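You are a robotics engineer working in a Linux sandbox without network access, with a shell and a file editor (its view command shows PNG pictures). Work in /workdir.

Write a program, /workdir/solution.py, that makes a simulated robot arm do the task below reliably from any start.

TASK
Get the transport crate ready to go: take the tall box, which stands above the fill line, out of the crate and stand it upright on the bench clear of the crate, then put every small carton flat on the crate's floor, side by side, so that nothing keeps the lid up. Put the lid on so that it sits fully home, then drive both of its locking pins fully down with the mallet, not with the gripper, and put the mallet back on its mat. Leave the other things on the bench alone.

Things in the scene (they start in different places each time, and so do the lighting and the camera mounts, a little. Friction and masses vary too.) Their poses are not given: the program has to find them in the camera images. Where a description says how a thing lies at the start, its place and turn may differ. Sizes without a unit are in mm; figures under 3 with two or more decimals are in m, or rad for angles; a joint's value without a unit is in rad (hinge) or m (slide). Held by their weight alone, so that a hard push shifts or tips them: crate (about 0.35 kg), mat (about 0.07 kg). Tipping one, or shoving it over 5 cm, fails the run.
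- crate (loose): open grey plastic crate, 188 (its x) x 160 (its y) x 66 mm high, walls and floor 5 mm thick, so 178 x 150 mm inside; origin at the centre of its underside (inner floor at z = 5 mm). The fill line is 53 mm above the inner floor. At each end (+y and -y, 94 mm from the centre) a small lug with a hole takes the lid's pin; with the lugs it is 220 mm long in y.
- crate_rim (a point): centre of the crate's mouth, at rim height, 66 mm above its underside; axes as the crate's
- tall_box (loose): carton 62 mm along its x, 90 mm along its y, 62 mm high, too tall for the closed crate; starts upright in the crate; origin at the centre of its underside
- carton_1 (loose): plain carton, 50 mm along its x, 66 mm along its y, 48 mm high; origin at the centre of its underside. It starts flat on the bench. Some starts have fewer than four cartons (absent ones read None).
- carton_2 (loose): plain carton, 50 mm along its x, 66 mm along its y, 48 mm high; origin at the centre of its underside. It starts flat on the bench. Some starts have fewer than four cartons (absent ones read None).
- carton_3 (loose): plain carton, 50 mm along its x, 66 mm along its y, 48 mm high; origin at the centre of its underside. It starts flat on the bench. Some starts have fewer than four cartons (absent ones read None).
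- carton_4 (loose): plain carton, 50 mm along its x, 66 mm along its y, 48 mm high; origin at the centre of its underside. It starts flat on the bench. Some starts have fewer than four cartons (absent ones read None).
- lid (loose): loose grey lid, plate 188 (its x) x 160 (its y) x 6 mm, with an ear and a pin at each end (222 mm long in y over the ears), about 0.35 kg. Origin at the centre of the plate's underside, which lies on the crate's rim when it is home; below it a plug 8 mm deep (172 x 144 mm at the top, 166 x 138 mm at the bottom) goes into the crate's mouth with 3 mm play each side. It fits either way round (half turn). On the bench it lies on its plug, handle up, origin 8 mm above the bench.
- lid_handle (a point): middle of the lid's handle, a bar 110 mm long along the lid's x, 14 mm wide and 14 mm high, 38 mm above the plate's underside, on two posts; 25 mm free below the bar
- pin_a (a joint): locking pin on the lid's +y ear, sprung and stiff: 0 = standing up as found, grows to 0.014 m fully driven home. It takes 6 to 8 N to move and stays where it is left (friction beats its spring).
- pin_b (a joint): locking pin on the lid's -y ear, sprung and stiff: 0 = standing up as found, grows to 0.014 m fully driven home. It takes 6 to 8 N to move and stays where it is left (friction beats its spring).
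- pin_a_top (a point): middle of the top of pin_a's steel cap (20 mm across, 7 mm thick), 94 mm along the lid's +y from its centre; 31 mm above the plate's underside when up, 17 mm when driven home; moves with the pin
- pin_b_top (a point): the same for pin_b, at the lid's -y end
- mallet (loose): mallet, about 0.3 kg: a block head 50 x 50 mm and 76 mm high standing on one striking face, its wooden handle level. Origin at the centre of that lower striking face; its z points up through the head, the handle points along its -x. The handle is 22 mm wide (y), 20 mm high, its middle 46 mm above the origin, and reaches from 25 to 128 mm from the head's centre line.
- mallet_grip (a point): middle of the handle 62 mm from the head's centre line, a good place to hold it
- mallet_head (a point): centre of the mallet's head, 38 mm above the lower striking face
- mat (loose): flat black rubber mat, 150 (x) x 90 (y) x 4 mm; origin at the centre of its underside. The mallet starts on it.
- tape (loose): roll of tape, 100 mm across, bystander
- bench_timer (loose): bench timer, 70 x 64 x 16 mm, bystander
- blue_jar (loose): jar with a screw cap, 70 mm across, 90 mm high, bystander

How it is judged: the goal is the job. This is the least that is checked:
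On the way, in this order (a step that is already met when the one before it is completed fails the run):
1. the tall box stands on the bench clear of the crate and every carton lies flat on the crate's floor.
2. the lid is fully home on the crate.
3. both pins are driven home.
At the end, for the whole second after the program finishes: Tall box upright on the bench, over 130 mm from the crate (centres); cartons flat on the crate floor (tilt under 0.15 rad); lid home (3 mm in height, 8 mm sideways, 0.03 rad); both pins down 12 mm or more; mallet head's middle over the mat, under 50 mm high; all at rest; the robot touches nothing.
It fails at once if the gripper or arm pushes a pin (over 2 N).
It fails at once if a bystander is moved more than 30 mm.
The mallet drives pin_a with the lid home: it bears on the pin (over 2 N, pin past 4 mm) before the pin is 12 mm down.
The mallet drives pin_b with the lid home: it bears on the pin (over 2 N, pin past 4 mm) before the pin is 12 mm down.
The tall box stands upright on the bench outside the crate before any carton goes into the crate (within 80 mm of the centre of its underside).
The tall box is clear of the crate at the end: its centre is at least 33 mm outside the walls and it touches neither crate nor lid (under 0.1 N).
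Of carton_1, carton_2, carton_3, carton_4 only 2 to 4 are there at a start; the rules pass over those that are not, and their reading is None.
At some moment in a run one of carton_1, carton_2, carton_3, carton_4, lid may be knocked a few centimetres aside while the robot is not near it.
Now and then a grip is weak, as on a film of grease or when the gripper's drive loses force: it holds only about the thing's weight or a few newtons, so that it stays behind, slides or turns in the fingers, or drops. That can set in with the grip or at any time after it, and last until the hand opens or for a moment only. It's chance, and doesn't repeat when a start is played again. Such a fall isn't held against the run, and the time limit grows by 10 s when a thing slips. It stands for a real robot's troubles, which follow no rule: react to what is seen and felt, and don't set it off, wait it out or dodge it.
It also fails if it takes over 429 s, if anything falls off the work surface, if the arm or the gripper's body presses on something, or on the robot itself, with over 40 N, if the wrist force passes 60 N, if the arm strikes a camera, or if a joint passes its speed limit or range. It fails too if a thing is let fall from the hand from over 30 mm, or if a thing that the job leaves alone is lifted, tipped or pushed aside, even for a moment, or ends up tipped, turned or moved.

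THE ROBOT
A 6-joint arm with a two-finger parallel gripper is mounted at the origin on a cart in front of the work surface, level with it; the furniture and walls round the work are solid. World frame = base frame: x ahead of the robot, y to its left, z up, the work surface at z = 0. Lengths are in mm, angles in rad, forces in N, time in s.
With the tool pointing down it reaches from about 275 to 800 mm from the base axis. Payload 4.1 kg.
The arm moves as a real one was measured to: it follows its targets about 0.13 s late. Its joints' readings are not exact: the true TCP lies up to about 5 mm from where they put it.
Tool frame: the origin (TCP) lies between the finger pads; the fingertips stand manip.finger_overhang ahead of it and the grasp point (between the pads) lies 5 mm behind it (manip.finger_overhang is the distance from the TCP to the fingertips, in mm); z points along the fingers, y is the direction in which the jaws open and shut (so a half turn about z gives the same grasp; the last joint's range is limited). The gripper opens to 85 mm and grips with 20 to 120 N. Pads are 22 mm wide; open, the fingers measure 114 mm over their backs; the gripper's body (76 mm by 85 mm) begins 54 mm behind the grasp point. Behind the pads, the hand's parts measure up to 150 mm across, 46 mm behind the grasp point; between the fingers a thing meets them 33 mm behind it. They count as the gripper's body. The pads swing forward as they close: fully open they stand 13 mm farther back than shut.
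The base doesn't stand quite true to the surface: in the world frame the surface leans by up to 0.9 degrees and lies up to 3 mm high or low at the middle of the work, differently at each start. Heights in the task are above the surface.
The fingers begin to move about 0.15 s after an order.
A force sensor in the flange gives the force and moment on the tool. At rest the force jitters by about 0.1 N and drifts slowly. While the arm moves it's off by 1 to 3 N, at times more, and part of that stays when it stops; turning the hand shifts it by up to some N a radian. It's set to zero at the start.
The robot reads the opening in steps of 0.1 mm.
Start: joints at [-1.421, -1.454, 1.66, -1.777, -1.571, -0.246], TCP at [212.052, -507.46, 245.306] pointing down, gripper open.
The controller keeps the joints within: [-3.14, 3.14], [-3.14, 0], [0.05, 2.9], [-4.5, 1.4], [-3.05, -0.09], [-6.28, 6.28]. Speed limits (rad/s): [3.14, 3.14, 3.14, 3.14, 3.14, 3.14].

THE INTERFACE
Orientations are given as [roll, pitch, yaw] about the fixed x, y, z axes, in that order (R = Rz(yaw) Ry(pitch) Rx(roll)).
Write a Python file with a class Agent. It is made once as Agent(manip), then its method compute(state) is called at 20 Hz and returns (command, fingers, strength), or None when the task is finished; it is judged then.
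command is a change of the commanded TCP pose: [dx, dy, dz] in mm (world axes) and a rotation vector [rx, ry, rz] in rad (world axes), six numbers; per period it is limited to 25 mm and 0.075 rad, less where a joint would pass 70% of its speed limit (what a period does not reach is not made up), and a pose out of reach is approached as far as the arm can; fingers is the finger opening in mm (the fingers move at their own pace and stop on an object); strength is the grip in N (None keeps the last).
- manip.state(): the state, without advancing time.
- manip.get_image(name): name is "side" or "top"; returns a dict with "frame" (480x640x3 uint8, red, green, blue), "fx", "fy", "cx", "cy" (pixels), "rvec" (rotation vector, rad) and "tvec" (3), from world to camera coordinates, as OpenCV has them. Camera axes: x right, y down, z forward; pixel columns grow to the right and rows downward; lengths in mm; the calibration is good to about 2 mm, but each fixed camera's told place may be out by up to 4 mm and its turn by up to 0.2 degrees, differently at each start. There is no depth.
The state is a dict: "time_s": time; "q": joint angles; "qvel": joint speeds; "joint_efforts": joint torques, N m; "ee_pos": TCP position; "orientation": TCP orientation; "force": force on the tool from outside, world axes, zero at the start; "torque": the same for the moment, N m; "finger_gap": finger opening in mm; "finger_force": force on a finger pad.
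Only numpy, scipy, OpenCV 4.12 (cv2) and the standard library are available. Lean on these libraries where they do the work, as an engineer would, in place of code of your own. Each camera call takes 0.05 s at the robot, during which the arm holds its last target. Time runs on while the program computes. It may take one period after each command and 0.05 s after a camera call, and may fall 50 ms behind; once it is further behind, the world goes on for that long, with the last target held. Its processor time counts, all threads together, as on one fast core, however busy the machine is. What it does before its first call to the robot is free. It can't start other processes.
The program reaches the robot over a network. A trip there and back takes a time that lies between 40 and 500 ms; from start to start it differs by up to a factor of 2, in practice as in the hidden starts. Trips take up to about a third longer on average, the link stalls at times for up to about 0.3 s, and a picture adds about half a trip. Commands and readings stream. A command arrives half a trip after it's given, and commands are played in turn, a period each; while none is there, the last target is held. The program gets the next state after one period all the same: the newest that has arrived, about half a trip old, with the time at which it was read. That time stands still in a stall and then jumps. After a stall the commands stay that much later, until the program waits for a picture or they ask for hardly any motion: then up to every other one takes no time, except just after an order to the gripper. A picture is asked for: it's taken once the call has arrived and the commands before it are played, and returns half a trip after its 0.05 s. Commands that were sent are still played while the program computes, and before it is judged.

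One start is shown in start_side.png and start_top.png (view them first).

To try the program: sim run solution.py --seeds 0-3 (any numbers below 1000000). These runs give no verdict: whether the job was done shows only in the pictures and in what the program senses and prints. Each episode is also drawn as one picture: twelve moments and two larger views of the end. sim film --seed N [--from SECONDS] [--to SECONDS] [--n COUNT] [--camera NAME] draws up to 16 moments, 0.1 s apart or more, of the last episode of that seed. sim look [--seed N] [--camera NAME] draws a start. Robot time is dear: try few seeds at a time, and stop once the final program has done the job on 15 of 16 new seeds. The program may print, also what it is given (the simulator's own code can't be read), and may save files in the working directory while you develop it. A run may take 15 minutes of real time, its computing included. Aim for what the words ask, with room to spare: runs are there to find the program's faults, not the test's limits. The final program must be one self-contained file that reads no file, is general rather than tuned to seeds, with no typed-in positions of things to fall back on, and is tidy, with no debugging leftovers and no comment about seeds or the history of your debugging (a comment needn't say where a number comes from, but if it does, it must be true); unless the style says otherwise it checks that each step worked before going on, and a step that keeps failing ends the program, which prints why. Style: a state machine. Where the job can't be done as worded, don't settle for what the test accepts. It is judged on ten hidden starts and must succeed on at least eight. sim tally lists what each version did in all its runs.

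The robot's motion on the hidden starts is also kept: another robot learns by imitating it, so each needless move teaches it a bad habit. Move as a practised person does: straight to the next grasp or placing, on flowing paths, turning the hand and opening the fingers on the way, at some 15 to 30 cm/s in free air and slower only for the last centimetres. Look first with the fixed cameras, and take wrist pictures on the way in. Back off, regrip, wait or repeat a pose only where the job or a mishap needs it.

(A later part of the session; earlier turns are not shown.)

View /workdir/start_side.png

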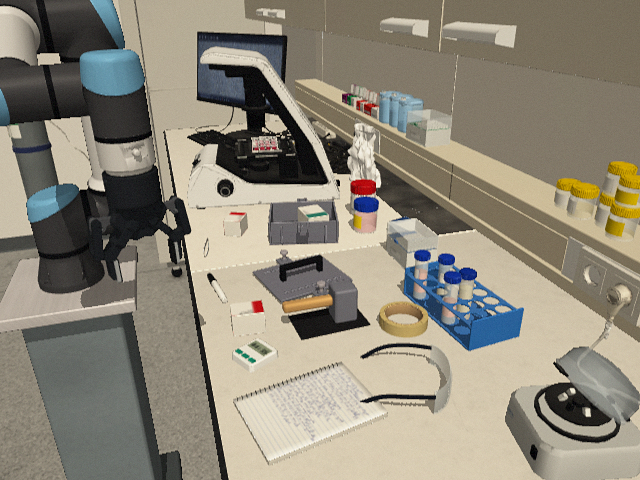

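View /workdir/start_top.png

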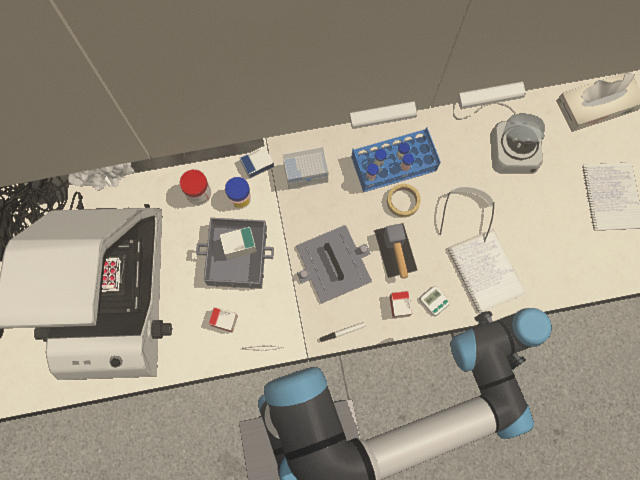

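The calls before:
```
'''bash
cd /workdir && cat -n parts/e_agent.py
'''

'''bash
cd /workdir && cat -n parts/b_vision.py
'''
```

```text
     1	# ---------------------------------------------------------------------------
     2	# The state machine
     3	# ---------------------------------------------------------------------------
     4	
     5	GRIP = {TALL_BOX: 25, CARTON: 20, LID: 30, MALLET: 65}
     6	BUMP_FORCE = 22
     7	PIN_TOUCH_FORCE = 3.5
     8	PIN_STOP_FORCE = 11   # more than a moving pin can bear
     9	PIN_OVERTRAVEL = 2.0  # taken up by the give in the grip
    10	SLIDE_ROOM = 14       # extra headroom for a load, which may slide down to the fingertips
    11	SAG = 2.5             # a smaller one in the hand is taken for measuring noise
    12	SLIGHT_TURN = 0.08    # in the hand, made good on the way down
    13	MOST_MISHAPS = 6      # in a row
    14	MOST_GRASPS = 9       # of one thing
    15	
    16	
    17	class State(Enum):
    18	    DISCOVER = auto()   # find everything
    19	    CHOOSE = auto()     # decide which thing to move next, and how
    20	    APPROACH = auto()   # bring the hand to it, and see on the way that it is still there
    21	    GRASP = auto()      # close the fingers, and meanwhile look over all the rest
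    22	    CARRY = auto()      # bring it over its goal and see how it sits in the hand
    23	    SET_DOWN = auto()
    24	    DRIVE_PIN = auto()
    25	    LET_GO = auto()     # open the fingers after a grasp that is not to be carried through
    26	    SURVEY = auto()     # after a mishap: move the arm out of the way and find things again
    27	    WITHDRAW = auto()   # lift the hand away and check the result
    28	    DONE = auto()
    29	
    30	
    31	# Where a mishap leads, if not straight to SURVEY.
    32	AFTER_MISHAP = {State.DISCOVER: State.DISCOVER, State.GRASP: State.LET_GO}
    33	
    34	
    35	class Agent:
    36	    """A state is a method that returns the next state; one that moves yields a tool pose each period."""
    37	
    38	    def __init__(self, manip):
    39	        self.manip = manip
    40	        self.scene = Scene()
    41	        self.reading = None
    42	        self.tool = self.command = self.q = None  # as last commanded: on the bench, for the robot, as joints
    43	        self.fingers, self.strength = FULL_OPENING, None
    44	        self.job, self.holding, self.approach_view = None, False, None
    45	        self.pins_left = [PIN_Y, -PIN_Y]
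    46	        self.mishaps, self.grasps = 0, Counter()
    47	        self.machine = self.run()
    48	
    49	    def compute(self, state):
    50	        self.reading = state
    51	        if self.command is None:
    52	            self.adopt_reading()
    53	        tool = next(self.machine, None)
    54	        if tool is None:
    55	            return None
    56	        self.tool, self.q = tool, joints_for(self.command, self.q)
    57	        previous, self.command = self.command, self.scene.calibration.to_command(tool, self.q)
    58	        change = np.r_[(self.command - previous)[:3, 3], turn_between(previous, self.command)]
    59	        return change, self.fingers, self.strength
    60	
    61	    def run(self):
    62	        state = State.DISCOVER
    63	        while state is not State.DONE:
    64	            try:
    65	                result = getattr(self, state.name.lower())()
    66	                state = result if isinstance(result, State) else (yield from result)
    67	            except Mishap as mishap:
    68	                self.mishaps += 1
    69	                if self.mishaps >= MOST_MISHAPS:
    70	                    self.report(f"giving up in {state.name}: {mishap}")
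    71	                    return
    72	                self.report(f"{state.name}: {mishap}")
    73	                state = AFTER_MISHAP.get(state, State.SURVEY)
    74	        self.report("the crate is packed, closed and locked, and the mallet is on its mat")
    75	
    76	    def report(self, message):
    77	        print(f"{self.reading['time_s']:.1f} s, {message}")
    78	
    79	    # Sensing
    80	
    81	    def measured_tool(self):
    82	        return self.scene.calibration.frames(np.array(self.reading["q"]))[-1]
    83	
    84	    def adopt_reading(self):
    85	        self.q = np.array(self.reading["q"])
    86	        self.command, self.tool = link_frames(self.q)[-1], self.measured_tool()
    87	
    88	    def look(self, *names):
    89	        """Take pictures with the arm at rest; each also improves the calibration."""
    90	        scene, calibration = self.scene, self.scene.calibration
    91	        images = {name: self.manip.get_image(name) for name in names}
    92	        self.reading = self.manip.state()
    93	        at_rest = np.abs(self.reading["qvel"]).max() < 0.02
    94	        if at_rest and np.linalg.norm(self.reading["ee_pos"] - self.command[:3, 3]) > 3:
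    95	            self.adopt_reading()
    96	        q, reach = np.array(self.reading["q"]), 3 if scene.backdrops else 7
    97	        arm = arm_solid(calibration.frames(q), self.reading["finger_gap"])
    98	        for name, image in images.items():
    99	            calibration.tell(name, image)
   100	        views = [View(name, image["frame"], calibration.camera(name), arm, scene.backdrops.get(name))
   101	                 for name, image in images.items()]
   102	        for view in views:
   103	            scene.recalibrate(views, calibration.sight_caps, view, q, reach)
   104	        self.tool = calibration.frames(self.q)[-1] @ np.linalg.inv(link_frames(self.q)[-1]) @ self.command
   105	        if self.holding:
   106	            self.job.thing.pose = self.tool @ np.linalg.inv(self.job.grasp)
   107	        return views
   108	
   109	    def require_all_found(self):
   110	        for thing in self.scene.things():
   111	            if thing.lost:
   112	                raise Mishap(f"the {thing.shape.name} is not where it was")
   113	
   114	    def confirm_places(self, things, side):
   115	        for thing in things:
   116	            self.scene.confirm(thing, side, tolerance=1.5 * MOVED)
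   117	        self.require_all_found()
   118	
   119	    def neighbours(self):
   120	        """The loose things close to the hand; those in the crate only if it is about to go in there."""
   121	        scene, place = self.scene, self.tool[:3, 3]
   122	        into_crate = scene.is_over_crate(place) and self.job.thing.shape is not LID
   123	        return [thing for thing in (scene.box, scene.lid, *scene.cartons)
   124	                if thing is not self.job.thing and (into_crate or not scene.is_over_crate(thing.middle))
   125	                and np.linalg.norm((thing.outline - place)[:, :2], axis=1).min() < 90]
   126	
   127	    def has_dropped(self):
   128	        return self.holding and self.reading["finger_gap"] < self.job.width - 5
   129	
   130	    def note_drop(self):
   131	        """Mark the thing as lost below where it left the fingers; returns the mishap."""
   132	        job, shape = self.job, self.job.thing.shape
   133	        pose = self.measured_tool() @ np.linalg.inv(job.grasp)
   134	        floor = self.scene.floor_under(shape, apply(pose, shape.core))
   135	        job.thing.pose = shape.resting(levelled(pose, shape.nearest_rest(pose)), floor)
   136	        job.thing.evidence, job.thing.lost, self.holding = 0, True, False
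   137	        return Mishap(f"the {shape.name} slipped out of the fingers")
   138	
   139	    def shifted_in_hand(self, side):
   140	        """See how the thing sits in the fingers and bring the grasp up to date; returns whether it has shifted."""
   141	        job, thing = self.job, self.job.thing
   142	        if self.has_dropped():
   143	            raise self.note_drop()
   144	        pose = self.scene.pose_in_hand(thing, self.tool, side)
   145	        if pose is None:
   146	            if job.seen_in_survey:
   147	                return False
   148	            raise Mishap(f"the {thing.shape.name} does not show in the hand")
   149	        change = apply(pose, thing.shape.outline) - thing.outline
   150	        shifted = change[:, 2].min() < -SAG or np.abs(change).max() > 2 * SAG
   151	        if shifted:
   152	            self.report(f"the {thing.shape.name} has shifted in the fingers")
   153	            job.shifts_in_hand += 1
   154	        thing.pose = pose if shifted else nudged(thing.pose, change.mean(0) * (1, 1, 0))
   155	        job.grasp = np.linalg.inv(thing.pose) @ self.tool
   156	        return shifted
   157	
   158	    # Moving
   159	
   160	    def wait(self, seconds):
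   161	        for _ in range(round(seconds / PERIOD)):
   162	            yield self.tool
   163	
   164	    def surroundings(self, opening):
   165	        """The heights to stay above, and the points of the hand and its load in the tool frame."""
   166	        if not self.holding:
   167	            gaps = np.linspace(min(self.fingers, opening or self.fingers), max(self.fingers, opening), 3)
   168	            between = Solid.of(((-11, 11), (-gaps[0] / 2, gaps[0] / 2), (0, fingertip_reach(gaps[0])), UNKNOWN))
   169	            return self.scene.height_map(None), Solid.union([between, *map(hand_solid, gaps)]).edge_points(12)[0]
   170	        job = self.job
   171	        load = apply(np.linalg.inv(job.grasp), job.thing.shape.outline)
   172	        if job.thing.shape is MALLET:  # its head can swing down
   173	            points = [apply(pose_of(rotvec=(0, swing, 0)), load) for swing in (-1.2, 0, 1.2)]
   174	        else:
   175	            points = [load + (0, 0, SLIDE_ROOM)]
   176	        return self.scene.height_map(job.thing), np.concatenate(points + [hand_solid(job.width).edge_points(12)[0]])
   177	
   178	    def above(self, tool, opening=0, at_least=0):
   179	        """The pose over a tool pose from which the last stretch down begins."""
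   180	        heights, body = self.surroundings(opening)
   181	        return nudged(tool, max(at_least, free_height(heights, tool, body) + 2 - tool[2, 3]) * UP)
   182	
   183	    def move(self, goal, opening=0, until=lambda: False):
   184	        """Go to a tool pose, setting the fingers once they are clear; False if `until` cut it short."""
   185	        heights, body = self.surroundings(opening)
   186	        clear, force = free_height(heights, self.tool, body), max(0, self.reading["force"][2])
   187	        for pose in arch(self.tool, goal, heights, body):
   188	            if opening and pose[2, 3] >= clear - 0.1:
   189	                self.fingers = opening
   190	            shift, turn = (pose - self.tool)[:3, 3], turn_between(self.tool, pose)
   191	            yield pose
   192	            if self.reading["force"][2] > force + BUMP_FORCE:
   193	                raise Mishap("the hand met something")
   194	            if until():
   195	                return False
   196	            if self.has_dropped():
   197	                mishap = self.note_drop()
   198	                shift[2] = max(shift[2], 0)
   199	                for share in (0.8, 0.6, 0.4, 0.2):
   200	                    yield nudged(self.tool, share * shift, share * turn)
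   201	                raise mishap
   202	        self.fingers = opening or self.fingers
   203	        return True
   204	
   205	    def pause_and_look(self, *names):
   206	        yield from self.wait(0.1)
   207	        return self.look(*names)
   208	
   209	    # What is left to do
   210	
   211	    def due(self):
   212	        """The things of which one is to be moved next."""
   213	        scene = self.scene
   214	        loose = [carton for carton in scene.cartons if not scene.is_packed(carton)]
   215	        if not scene.box_is_out():
   216	            return [scene.box]
   217	        if loose:
   218	            fallen_in = [carton for carton in loose if scene.is_over_crate(carton.middle)]
   219	            if fallen_in or next_slot(scene, loose[0]) is not None:
   220	                return fallen_in or loose
   221	            return [carton for carton in scene.cartons if carton not in loose and is_out_of_line(scene, carton)] or loose
   222	        if not scene.lid_is_home():
   223	            return [scene.lid]
   224	        return [scene.mallet] if self.pins_left or not scene.mallet_is_on_mat() else []
   225	
   226	    def use_of_load(self):
   227	        """The next state with a thing in the hand."""
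   228	        job = self.job
   229	        striking = (job.thing.shape is MALLET and self.pins_left and self.scene.lid_is_home()
   230	                    and job.regrasps_left() == 0 and job.shifts_in_hand < 2)
   231	        return State.DRIVE_PIN if striking else State.CARRY
   232	
   233	    # States
   234	
   235	    def discover(self):
   236	        self.scene.discover(*self.look("top", "side"))
   237	        self.mishaps = 0
   238	        return State.CHOOSE
   239	
   240	    def choose(self):
   241	        things = self.due()
   242	        if not things:
   243	            return State.WITHDRAW
   244	        job, best = None, -np.inf
   245	        for thing in things:
   246	            plan, merit = plan_job(self.scene, thing, self.tool, self.q)
   247	            merit += 20 * self.scene.is_perched(thing) - 1e-4 * np.linalg.norm(thing.middle - self.tool[:3, 3])
   248	            if merit > best:
   249	                job, best = plan, merit
   250	        if job is None:
   251	            things[0].lost = True
   252	            raise Mishap(f"there is no room to grasp the {things[0].shape.name} or to put it down")
   253	        if self.grasps[job.thing] >= MOST_GRASPS:
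   254	            self.mishaps = MOST_MISHAPS
   255	            raise Mishap(f"the {job.thing.shape.name} does not end up in its place")
   256	        self.job = job
   257	        return State.APPROACH
   258	
   259	    def approach(self):
   260	        job = self.job
   261	        self.approach_view = None
   262	        if job.thing.shape is not MALLET:  # by then nothing loose is left near it
   263	            yield from self.move(self.above(job.thing.pose @ job.grasp, job.opening), job.opening)
   264	            self.approach_view, = yield from self.pause_and_look("side")
   265	            self.confirm_places([job.thing] + self.neighbours(), self.approach_view)
   266	        yield from self.move(job.thing.pose @ job.grasp, job.opening)
   267	        return State.GRASP
   268	
   269	    def grasp(self):
   270	        job, scene = self.job, self.scene
   271	        self.grasps[job.thing] += 1
   272	        self.fingers, self.strength = 0, GRIP[job.thing.shape]
   273	        top, = yield from self.pause_and_look("top")
   274	        for _ in range(30):
   275	            if self.reading["finger_force"] > self.strength / 2 or self.reading["finger_gap"] < job.width - 4:
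   276	                break
   277	            yield self.tool
   278	        if abs(self.reading["finger_gap"] - job.width) > 4:
   279	            job.thing.lost = True
   280	            raise Mishap(f"the fingers did not close on the {job.thing.shape.name}")
   281	        if self.reading["finger_force"] <= self.strength / 2:
   282	            raise Mishap(f"the grip on the {job.thing.shape.name} is weak")
   283	        self.holding = True
   284	        moved = scene.follow(top, self.approach_view, job.thing)
   285	        self.require_all_found()
   286	        if job.thing not in self.due():
   287	            raise Mishap("something that was done has come undone")
   288	        if job.thing.shape is LID and not all(carton.evidence for carton in scene.cartons):
   289	            raise Mishap("a packed carton is hidden from both cameras")
   290	        if moved or job.thing.shape is CARTON:
   291	            self.replan_goal()
   292	        shift = way_out(scene, job.thing)
   293	        for share in np.diff(ease(np.linalg.norm(shift), SPEED, ACCELERATION / 2)) if shift.any() else ():
   294	            yield nudged(self.tool, share * (shift + 3 * UP))
   295	        return self.use_of_load()
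   296	
   297	    def replan_goal(self):
   298	        goal = plan_goal(self.scene, self.job, self.q)
   299	        self.job.goal = self.job.goal if goal is None else goal
   300	
   301	    def carry(self):
   302	        job = self.job
   303	        yield from self.move(self.above(job.goal @ job.grasp))
   304	        view, = yield from self.pause_and_look("side")
   305	        before = job.thing.pose
   306	        turned = self.shifted_in_hand(view) and angle_between(before, job.thing.pose) > SLIGHT_TURN
   307	        self.confirm_places(self.neighbours(), view)
   308	        if turned and job.shifts_in_hand < 3:
   309	            self.replan_goal()
   310	            return State.CARRY
   311	        return State.SET_DOWN
   312	
   313	    def set_down(self):
   314	        job, shape = self.job, self.job.thing.shape
   315	        floor = np.r_[apply(job.goal, shape.core)[:2], apply(job.goal, shape.outline)[:, 2].min()]
   316	        grip_force = self.reading["finger_force"]
   317	        attitude = job.goal if angle_between(job.goal, job.thing.pose) < SLIGHT_TURN else job.thing.pose
   318	        pose = shape.resting(attitude, floor + LET_GO_HEIGHT * UP)
   319	        if not (yield from self.move(pose @ job.grasp, until=lambda: self.reading["finger_force"] < 0.75 * grip_force)):
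   320	            yield from self.wait(0.4)
   321	            self.shifted_in_hand(*self.look("side"))
   322	            return State.SET_DOWN
   323	        self.holding = False
   324	        tight = room_for_hand(self.tool, job.width + 16, self.scene.things(job.thing)) < 4
   325	        self.fingers = job.width + (6 if tight else 16)
   326	        job.thing.pose, job.thing.evidence, job.thing.doubted = job.goal, 0, False
   327	        yield from self.wait(0.25)
   328	        self.mishaps = 0
   329	        return State.CHOOSE
   330	
   331	    def drive_pin(self):
   332	        job, scene = self.job, self.scene
   333	        self.pins_left.sort(key=lambda y: np.linalg.norm(apply(scene.lid.pose, (0, y, 0)) - self.tool[:3, 3]))
   334	        job.thing.pose = self.tool @ np.linalg.inv(job.grasp)
   335	        pins = apply(scene.lid.pose, [(0, y, PIN_TOP) for y in self.pins_left])
   336	        on_pin = plan_strike(scene, job, pins, self.q) @ job.grasp
   337	        yield from self.move(self.above(on_pin))
   338	        view, = yield from self.pause_and_look("side")
   339	        scene.confirm(scene.lid, view)
   340	        self.require_all_found()
   341	        if self.shifted_in_hand(view):
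   342	            self.replan_goal()
   343	            return self.use_of_load()
   344	        if not (yield from self.press(on_pin)):
   345	            job.shifts_in_hand += 1
   346	            raise Mishap("the pin did not come to its stop")
   347	        self.pins_left.pop(0)
   348	        self.mishaps = 0
   349	        return self.use_of_load()
   350	
   351	    def press(self, on_pin):
   352	        """Sink onto a pin, push it through its stroke and creep on until its stop is felt."""
   353	        unloaded, start = self.reading["force"][2], self.tool
   354	        touch = expected = start[2, 3] - on_pin[2, 3]
   355	        depth, speed, touching = 0.0, 0.0, False
   356	        while (to_stop := touch + PIN_STROKE + PIN_OVERTRAVEL - depth) > -4:
   357	            slowing = np.sqrt(20 ** 2 + ACCELERATION * max(0, expected - 6 - depth) / 2)
   358	            speed = min(speed + ACCELERATION * PERIOD / 2, slowing, max(1.5, 6 * to_stop))
   359	            depth += speed * PERIOD
   360	            yield nudged(start, -depth * UP)
   361	            if self.has_dropped():
   362	                raise self.note_drop()
   363	            load, reached = self.reading["force"][2] - unloaded, start[2, 3] - self.measured_tool()[2, 3]
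   364	            if load > PIN_STOP_FORCE:
   365	                return reached - min(touch, expected) > PIN_STROKE - 3
   366	            if self.reading["finger_force"] < self.strength / 2:
   367	                break
   368	            if load < PIN_TOUCH_FORCE / 2:
   369	                touch, touching = expected, False
   370	            elif load > PIN_TOUCH_FORCE and not touching and reached < expected + PIN_STROKE / 2:
   371	                touch, touching = reached - 1, True
   372	        return False
   373	
   374	    def let_go(self):
   375	        self.holding, self.fingers = False, self.job.opening
   376	        yield from self.wait(0.6)
   377	        return State.SURVEY
   378	
   379	    def survey(self):
   380	        scene = self.scene
   381	        lost = [thing for thing in scene.things() if thing.lost]
   382	        wanted = lost or [scene.crate] + [self.job.thing] * (not self.holding)
   383	        retry = self.mishaps > 1  # then from a new place, and with the whole job in view
   384	        aside = vantage(scene, scene.things() if retry else wanted, self.tool, self.q, 150 * retry)
   385	        yield from self.move(self.above(aside))
   386	        top, side = yield from self.pause_and_look("top", "side")
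   387	        if self.holding:
   388	            self.shifted_in_hand(side)
   389	            self.job.seen_in_survey = True
   390	        scene.follow(top, side, self.job.thing if self.holding else None, always_both=True)
   391	        for thing in lost:
   392	            scene.track(thing, top, side)
   393	        for thing in lost:
   394	            if thing.lost:
   395	                scene.find_fallen(thing, top, side)
   396	        if any(thing.lost for thing in scene.things()):
   397	            return State.SURVEY
   398	        if not self.holding:
   399	            return State.CHOOSE if self.due() else State.DONE
   400	        self.replan_goal()
   401	        return self.use_of_load()
   402	
   403	    def withdraw(self):
   404	        yield from self.move(self.above(self.tool, at_least=60))
   405	        self.scene.follow(*(yield from self.pause_and_look("top", "side")))
   406	        self.require_all_found()
   407	        return State.CHOOSE if self.due() else State.DONE
```

```text
     1	# ---------------------------------------------------------------------------
     2	# Seeing: model edges are matched to the pictures along their normals
     3	# ---------------------------------------------------------------------------
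     4	
     5	# Red, green, blue -> brightness and two colour differences, the latter stressed.
     6	TONES = np.array([[.3, .59, .11], [1.2, -1.2, 0], [.4, .4, -.8]], np.float32)
     7	TAP_STEP = 0.5
     8	TAP_OFFSETS = (np.arange(8) - 3.5) * TAP_STEP
     9	# The part of the bench that is searched: within the arm's reach and ahead of its cart.
    10	REACH = (285, 790)
    11	AREA_X, AREA_Y = (240, 840), (-640, 460)
    12	CELL = 4  # of the maps of the bench
    13	
    14	
    15	class Camera(namedtuple("Camera", "pose focal centre")):
    16	    """A pinhole camera; its pose takes camera coordinates to the bench frame."""
    17	
    18	    @property
    19	    def eye(self):
    20	        return self.pose[:3, 3]
    21	
    22	    def project(self, points):
    23	        local = (points - self.eye) @ self.pose[:3, :3]
    24	        return local[..., :2] / local[..., 2:] * self.focal + self.centre
    25	
    26	    def rays(self, pixels):
    27	        flat = (pixels - self.centre) / self.focal
    28	        return unit(np.concatenate([flat, np.ones_like(flat[..., :1])], -1) @ self.pose[:3, :3].T)
    29	
    30	    def point_at(self, pixels, height):
    31	        rays = self.rays(pixels)
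    32	        return self.eye + rays * (height - self.eye[2]) / rays[..., 2:]
    33	
    34	
    35	def area_grid(step, height=0.0):
    36	    x, y = np.meshgrid(np.arange(*AREA_X, step), np.arange(*AREA_Y, step), indexing="ij")
    37	    return np.stack([x, y, np.full(x.shape, height)], -1)
    38	
    39	
    40	def cells_of(points):
    41	    """Row and column in the maps of the bench for each point."""
    42	    index = np.rint((points[..., :2] - (AREA_X[0], AREA_Y[0])) / CELL).astype(int)
    43	    index = np.clip(index, 0, (np.ptp(AREA_X) // CELL - 1, np.ptp(AREA_Y) // CELL - 1))
    44	    return index[..., 0], index[..., 1]
    45	
    46	
    47	def paint(image, points, value):
    48	    """Fill the convex outline of the points in a map of the bench."""
    49	    corners = np.stack(cells_of(points)[::-1], -1).astype(np.int32)
    50	    cv2.fillConvexPoly(image, cv2.convexHull(corners), value)
    51	
    52	
    53	def distance_from(mask):
    54	    return cv2.distanceTransform((~mask).astype(np.uint8), cv2.DIST_L2, 5) * CELL
    55	
    56	
    57	def sample(image, pixels):
    58	    return cv2.remap(image, pixels.astype(np.float32), None, cv2.INTER_LINEAR)
    59	
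    60	
    61	class View:
    62	    """A picture, white-balanced on the bench, with its camera and the arm as it stood.
    63	
    64	    The backdrop is what the camera would show without the arm and the things of the job.
    65	    """
    66	
    67	    def __init__(self, name, frame, camera, arm, backdrop):
    68	        self.name, self.camera, self.arm = name, camera, arm
    69	        self.backdrop = np.ones(frame.shape, np.float32) if backdrop is None else backdrop
    70	        colours = sample(frame, camera.project(area_grid(15))).reshape(-1, 3)
    71	        brightness = colours.sum(1)
    72	        low, high = np.percentile(brightness, (70, 90))
    73	        white = colours[(brightness >= low) & (brightness <= high)].mean(0)
    74	        self.rgb = cv2.transform(frame.astype(np.float32), np.diag(1 / white))
    75	        self.tones = cv2.transform(self.rgb, TONES)
    76	        self._slopes = None
    77	
    78	    @property
    79	    def slopes(self):
    80	        """The tones' blurred gradients along columns and rows; a unit step peaks near 1."""
    81	        if self._slopes is None:
    82	            soft = cv2.GaussianBlur(self.tones, (5, 5), 0.9)
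    83	            self._slopes = [cv2.Sobel(soft, -1, k, 1 - k, ksize=1, scale=1.6) for k in (1, 0)]
    84	        return self._slopes
    85	
    86	    def patches(self, colour, height):
    87	        """Blobs of an ink's or of wood's colour as if lying level at a height: pose, length and width."""
    88	        grid = area_grid(2, height)
    89	        r, g, b = cv2.split(sample(self.rgb, self.camera.project(grid)))
    90	        mask = {RED: (r - np.maximum(g, b) > 0.27 * r) & (r > 0.2) & (g < 1.25 * b + 0.05),
    91	                GREEN: (g - r > 0.2 * g) & (g > b) & (g > 0.2),
    92	                WOOD: (r - b > 0.3 * r) & (g < r) & (g > 1.1 * b) & (r > 0.3)}[colour]
    93	        mask = cv2.morphologyEx(mask.astype(np.uint8), cv2.MORPH_OPEN, np.ones((3, 3)))
    94	        for contour in cv2.findContours(mask, cv2.RETR_EXTERNAL, cv2.CHAIN_APPROX_NONE)[0]:
    95	            points = grid[contour[:, 0, 1], contour[:, 0, 0], :2].astype(np.float32)
    96	            centre, sides, degrees = cv2.minAreaRect(points)
    97	            if np.hypot(*centre) < REACH[1] + 20:
    98	                yaw = np.radians(degrees + 90 * (sides[1] > sides[0]))
    99	                yield flat_pose(*centre, 0, yaw), max(sides) + 2, min(sides) + 2
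   100	
   101	    def grey_areas(self, brightest, size, known):
   102	        """The middles of unexplained grey areas of about a size, the most distinct first."""
   103	        grid = area_grid(CELL)
   104	        tones = sample(self.tones, self.camera.project(grid))
   105	        grey = ((tones[..., 0] < brightest) & (np.linalg.norm(tones[..., 1:], axis=2) < 0.15)).astype(np.float32)
   106	        grey[self.covered_by(known)] = 0
   107	        near, wide = (cv2.GaussianBlur(grey, (0, 0), share * size / CELL) for share in (0.3, 0.9))
   108	        contrast = near - wide
   109	        peaks = (contrast == cv2.dilate(contrast, np.ones((21, 21)))) & (contrast > 0.15)
   110	        peaks &= np.abs(np.linalg.norm(grid, axis=2) - np.mean(REACH)) < np.ptp(REACH) / 2
   111	        return grid[peaks][np.argsort(-contrast[peaks])]
   112	
   113	    def covered_by(self, things):
   114	        """A map of the bench: what the things hide of it."""
   115	        covered = np.zeros(area_grid(CELL).shape[:2], np.uint8)
   116	        for thing in things:
   117	            paint(covered, self.camera.point_at(self.camera.project(thing.outline), 0), 1)
   118	        return cv2.dilate(covered, np.ones((7, 7))) > 0
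   119	
   120	
   121	def edge_offsets(view, pixels, normals, taps, reach):
   122	    """How far along its normal each expected run of colour steps is found, and how strongly."""
   123	    shifts = steps(reach + 1.5, TAP_STEP)
   124	    along = np.arange(len(shifts) + len(TAP_OFFSETS) - 1) * TAP_STEP + shifts[0] + TAP_OFFSETS[0]
   125	    profile = sample(view.tones, pixels[:, None] + along[:, None] * normals[:, None])
   126	    windows = np.lib.stride_tricks.sliding_window_view(np.diff(profile, axis=1), taps.shape[1], 1)
   127	    response = np.einsum("nsct,ntc->ns", windows, taps) / (taps ** 2).sum((1, 2))[:, None]
   128	    response = cv2.filter2D(response, -1, np.array([[.5, 1, 1, 1, .5]]))
   129	    preferred = response * (np.abs(shifts) <= reach) * (1 - 0.3 * (shifts / reach) ** 2)
   130	    best = preferred.argmax(1)
   131	    peak = response[np.arange(len(best)), best]
   132	    weights = np.maximum(response - peak[:, None] / 2, 0) * (np.abs(shifts - shifts[best, None]) < 1.7)
   133	    return weights @ shifts / (weights.sum(1) + 1e-9), peak
   134	
   135	
   136	class Edges:
   137	    """A thing's edge points that show in one view, and the colour steps expected across them."""
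   138	
   139	    def __init__(self, view, shape, pose, others):
   140	        self.view, camera = view, view.camera
   141	        world = Solid.union([shape.solid.at(pose), view.arm] + [thing.solid for thing in others])
   142	        self.points, self.directions = shape.points, shape.directions
   143	        towards = apply(pose, self.points) - camera.eye
   144	        keep = world.trace(camera.eye, unit(towards))[0] > np.linalg.norm(towards, axis=1) - 1
   145	        self.points, self.directions = self.points[keep], self.directions[keep]
   146	        self.taps = np.zeros((0, len(TAP_OFFSETS) - 1, 3))
   147	        if keep.any():
   148	            pixels, normals = self.in_picture(pose)
   149	            across = pixels[:, None] + TAP_OFFSETS[:, None] * normals[:, None]
   150	            ranges, colours = world.trace(camera.eye, camera.rays(across).reshape(-1, 3))
   151	            colours = np.where(np.isinf(ranges).reshape(len(pixels), -1, 1),
   152	                               sample(view.backdrop, pixels[:, None]), colours.reshape(len(pixels), -1, 3))
   153	            taps = np.diff(colours @ TONES.T, axis=1)
   154	            keep = np.isfinite(taps).all((1, 2)) & (np.linalg.norm(taps[:, 3], axis=1) > 0.15)
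   155	            self.points, self.directions, self.taps = self.points[keep], self.directions[keep], taps[keep]
   156	        self.step = self.taps[:, 2:5].sum(1)
   157	        self.weight = np.minimum(np.linalg.norm(self.step, axis=1), 0.8)
   158	
   159	    def in_picture(self, pose):
   160	        pixels = self.view.camera.project(apply(pose, self.points))
   161	        along = self.view.camera.project(apply(pose, self.points + self.directions)) - pixels
   162	        return pixels, unit(along[:, ::-1] * [1, -1])
   163	
   164	    def coarse_support(self, pose, shifts):
   165	        """Edge support for the pose under each of many shifts."""
   166	        some = slice(None, None, max(1, len(self.points) // 90))
   167	        pixels, normals = (values[some] for values in self.in_picture(pose))
   168	        points = apply(pose, self.points[some])
   169	        rates = [self.view.camera.project(points + axis) - pixels for axis in np.eye(3)]
   170	        moved = pixels + np.tensordot(shifts, rates, 1)
   171	        step = self.step[some] / ((self.step[some] ** 2).sum(1, keepdims=True) + 1e-3)
   172	        response = sum(np.einsum("snc,nc->sn", sample(slope, moved), (step * n[:, None]).astype(np.float32))
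   173	                       for slope, n in zip(self.view.slopes, normals.T))
   174	        return np.clip(response, -0.2, 0.7) @ self.weight[some] * some.step
   175	
   176	    def measure(self, pose, reach):
   177	        """Offsets of the edges found, their weights, and their rates for a shift and a turn."""
   178	        pixels, normals = self.in_picture(pose)
   179	        offsets, strength = edge_offsets(self.view, pixels, normals, self.taps, reach)
   180	        points = apply(pose, self.points)
   181	        rates = np.stack([((self.view.camera.project(points + axis) - pixels) * normals).sum(1)
   182	                          for axis in np.eye(3)], 1)
   183	        weights = self.weight * np.clip((strength - 0.1) / 0.3, 0, 1)
   184	        return offsets, weights, np.c_[rates, np.cross(points - pose[:3, 3], rates)]
   185	
   186	
   187	def robust_solve(rates, offsets, weights, scale, damping):
   188	    """Damped least squares with Cauchy weights."""
   189	    step = np.zeros(rates.shape[1])
   190	    for widen in (2, 1.4, 1, 1):
   191	        w = weights / (1 + ((offsets - rates @ step) / (scale * widen)) ** 2)
   192	        step = np.linalg.solve(rates.T @ (rates * w[:, None]) + damping, rates.T @ (w * offsets))
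   193	    return step
   194	
   195	
   196	class Fit(namedtuple("Fit", "pose expected evidence")):
   197	    """A pose, the amount of edge that should show there, and the amount that does."""
   198	
   199	    @property
   200	    def score(self):
   201	        return self.evidence / (self.expected + 2)
   202	
   203	    @property
   204	    def balance(self):
   205	        """Edge that is found, less edge that is missing."""
   206	        return 2 * self.evidence - self.expected
   207	
   208	
   209	# The motions a fit may make: columns of shift and turn.
   210	FREE = np.eye(6)
   211	LEVEL = FREE[:, [0, 1, 5]]
   212	FIXED = FREE[:, []]
   213	DAMPING = np.diag([.003, .003, .003, 10, 10, 10])
   214	
   215	
   216	def visible_edges(shape, pose, views, others):
   217	    edges = (Edges(view, shape, pose, others) for view in views)
   218	    return [e for e in edges if len(e.points) >= 5]
   219	
   220	
   221	def refine(shape, pose, views, others, freedom=LEVEL, reaches=((3, 2), (1.5, 1.5))):
   222	    """Fit a thing's pose to the views, from a guess that is within a few pixels."""
   223	    for stage in reaches:
   224	        edges = visible_edges(shape, pose, views, others)
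   225	        if not edges:
   226	            return Fit(pose, 0.0, 0.0)
   227	        for reach in stage:
   228	            offsets, weights, rates = map(np.concatenate, zip(*(e.measure(pose, reach) for e in edges)))
   229	            step = freedom @ robust_solve(rates @ freedom, offsets, weights, reach / 3,
   230	                                          freedom.T @ DAMPING @ freedom)
   231	            pose = nudged(pose, step[:3], step[3:])
   232	    found = weights @ np.exp(-((offsets - rates @ step) / 1.2) ** 4)
   233	    return Fit(pose, shape.crispness * sum(e.weight.sum() for e in edges), found)
   234	
   235	
   236	def level_shifts(reach, step):
   237	    return np.array(list(product(steps(reach, step), steps(reach, step), [0])))
   238	
   239	
   240	def best_nearby(shape, guess, views, others, shifts, yaws=(0,)):
   241	    """The best supported of the given shifts and turns of a guess."""
   242	    edges = visible_edges(shape, guess, views, others)
   243	    if not edges:
   244	        return Fit(guess, 0.0, 0.0)
   245	    poses = [nudged(guess, 0, UP * yaw) for yaw in yaws]
   246	    support = np.array([sum(e.coarse_support(pose, shifts) for e in edges) for pose in poses])
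   247	    k, j = np.unravel_index(support.argmax(), support.shape)
   248	    return Fit(nudged(poses[k], shifts[j]), 8 + sum(e.weight.sum() for e in edges), support[k, j])
   249	
   250	
   251	def best_fits(fits, count):
   252	    return sorted(fits, key=lambda fit: -fit.score)[:count]
   253	
   254	
   255	def search(shape, guesses, views, others, reach, turn):
   256	    """The best fit within a level distance and a turn of any of the guesses."""
   257	    yaw_step = 12.5 / shape.size.max()
   258	    rough = [best_nearby(shape, guess, views, others, level_shifts(reach, 5), steps(turn, yaw_step))
   259	             for guess in guesses]
   260	    close = [best_nearby(shape, fit.pose, views, others, level_shifts(6, 1.5), steps(1.2, 0.3) * yaw_step)
   261	             for fit in best_fits(rough, 2)]
   262	    return best_fits([refine(shape, fit.pose, views, others, reaches=((1.5, 1.5),)) for fit in close], 1)[0]
   263	
   264	
   265	def picture_shift(view, pixels, normals, taps, weights, reach):
   266	    """The shift in the picture that lays an outline on its edges, or None if it is not plain."""
   267	    shift = np.zeros(2)
   268	    for r in (reach, (reach + 1.5) / 2, 1.5, 1.5):
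   269	        offsets, strength = edge_offsets(view, pixels + shift, normals, taps, r)
   270	        found = weights * np.clip((strength - 0.1) / 0.3, 0, 1)
   271	        shift += robust_solve(normals, offsets, found, r / 3, 0.01 * np.eye(2))
   272	    found *= np.abs(offsets) < 1
   273	    held = np.linalg.eigvalsh(normals.T @ (normals * found[:, None]))[0]
   274	    return shift if found.sum() > 0.55 * weights.sum() and held > 4 else None
   275	
   276	
   277	def cap_shift(view, pose, reach):
   278	    """Where a wrist cap shows, relative to where it is expected."""
   279	    towards = unit((view.camera.eye - pose[:3, 3]) @ pose[:3, :3])
   280	    if towards[2] < -0.3:
   281	        return None
   282	    base = CAP_RINGS[2]
   283	    facing = unit(base[:, :2]) @ towards[:2] + 0.12 * towards[2] > -0.05
   284	    points = view.camera.project(apply(pose, np.concatenate([*CAP_RINGS[:2], base[facing]])))
   285	    hull = cv2.convexHull(points.astype(np.float32))[:, 0]
   286	    hull = np.vstack([hull, hull[:1]])
   287	    length = np.r_[0, np.cumsum(np.linalg.norm(np.diff(hull, axis=0), axis=1))]
   288	    at = np.linspace(0, length[-1], 48, endpoint=False)
   289	    pixels = np.stack([np.interp(at, length, coordinate) for coordinate in hull.T], 1)
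   290	    outwards = unit((np.roll(pixels, -1, 0) - np.roll(pixels, 1, 0))[:, ::-1] * [1, -1])
   291	    taps = np.zeros((len(pixels), len(TAP_OFFSETS) - 1, 3))
   292	    taps[:, 3, 1] = 0.4
   293	    return picture_shift(view, pixels, outwards, taps, np.ones(len(pixels)), reach)
   294	
   295	
   296	class Calibration:
   297	    """Kalman estimate of what is out of true: both cameras, five joints and the surface."""
   298	
   299	    CAMERAS = {"top": slice(0, 6), "side": slice(6, 12)}
   300	    JOINTS, SURFACE = slice(12, 17), slice(17, 20)
   301	    SPREAD = np.r_[([2.3] * 3 + [.002] * 3) * 2, [.0015] * 5, 2.5, .009, .009]
   302	    USUAL_JOINT_ERRORS = (.0005, .006, 0, -.002, .001)
   303	    WORK_MIDDLE = np.array([550.0, 0.0, 0.0])
   304	
   305	    def __init__(self):
   306	        self.told = {}
   307	        self.errors = np.zeros(20)
   308	        self.errors[self.JOINTS] = self.USUAL_JOINT_ERRORS
   309	        self.covariance = np.diag(self.SPREAD ** 2)
   310	
   311	    def tell(self, name, image):
   312	        pose = np.linalg.inv(pose_of(image["tvec"], image["rvec"]))
   313	        self.told[name] = Camera(pose, np.array([image["fx"], image["fy"]]),
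   314	                                 np.array([image["cx"], image["cy"]]))
   315	
   316	    def bench_from_base(self, errors):
   317	        height, roll, pitch = errors[self.SURFACE]
   318	        return pose_of(self.WORK_MIDDLE, (roll, pitch, 0)) @ pose_of(-self.WORK_MIDDLE - height * UP)
   319	
   320	    def camera(self, name, errors=None):
   321	        errors = self.errors if errors is None else errors
   322	        told, error = self.told[name], errors[self.CAMERAS[name]]
   323	        return told._replace(pose=self.bench_from_base(errors) @ nudged(told.pose, error[:3], error[3:]))
   324	
   325	    def frames(self, q, errors=None):
   326	        """Where the links truly are when the joints read q."""
   327	        errors = self.errors if errors is None else errors
   328	        return self.bench_from_base(errors) @ link_frames(q + np.r_[errors[self.JOINTS], 0])
   329	
   330	    def to_command(self, tool, q):
   331	        """The pose to command so that the tool truly comes to a pose on the bench."""
   332	        q = joints_for(tool, q)
   333	        return link_frames(q)[-1] @ np.linalg.inv(self.frames(q)[-1]) @ tool
   334	
   335	    def update(self, predict, measured, noise):
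   336	        """Take in measurements, one per row; those far from their prediction are left out."""
   337	        expected = predict(self.errors)
   338	        rates = np.stack([(predict(self.errors + step) - expected) / step.sum()
   339	                          for step in np.diag(self.SPREAD / 20)], -1)
   340	        start = self.errors
   341	        for value, centre, rate in zip(measured, expected, rates):
   342	            surprise = value - centre - rate @ (self.errors - start)
   343	            inverse = np.linalg.inv(rate @ self.covariance @ rate.T + noise ** 2 * np.eye(len(value)))
   344	            if surprise @ inverse @ surprise < 20:
   345	                gain = self.covariance @ rate.T @ inverse
   346	                self.errors = self.errors + gain @ surprise
   347	                self.covariance = self.covariance - gain @ rate @ self.covariance
   348	
   349	    def sight_caps(self, view, q, reach):
   350	        """Tie a camera to the arm by the blue wrist caps in its picture."""
   351	        def predict(errors):
   352	            caps = cap_poses(self.frames(q, errors)) @ [0, 0, 40, 1]
   353	            return self.camera(view.name, errors).project(caps[:, :3])
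   354	
   355	        shifts = [cap_shift(view, pose, reach) for pose in cap_poses(self.frames(q))]
   356	        if view.name == "side":
   357	            shifts[1] = None
   358	        seen = [k for k, shift in enumerate(shifts) if shift is not None]
   359	        if seen:
   360	            measured = predict(self.errors)[seen] + [shifts[k] for k in seen]
   361	            self.update(lambda errors: predict(errors)[seen], measured, 0.2)
   362	
   363	    def sight_things(self, points, side_pixels):
   364	        """Find the surface from points of known height that both cameras have seen."""
   365	        top_pixels = self.camera("top").project(points)
   366	
   367	        def predict(errors):
   368	            located = self.camera("top", errors).point_at(top_pixels, points[:, 2:])
   369	            return self.camera("side", errors).project(located)
   370	
   371	        self.update(predict, side_pixels, 0.35)
   372	
   373
```

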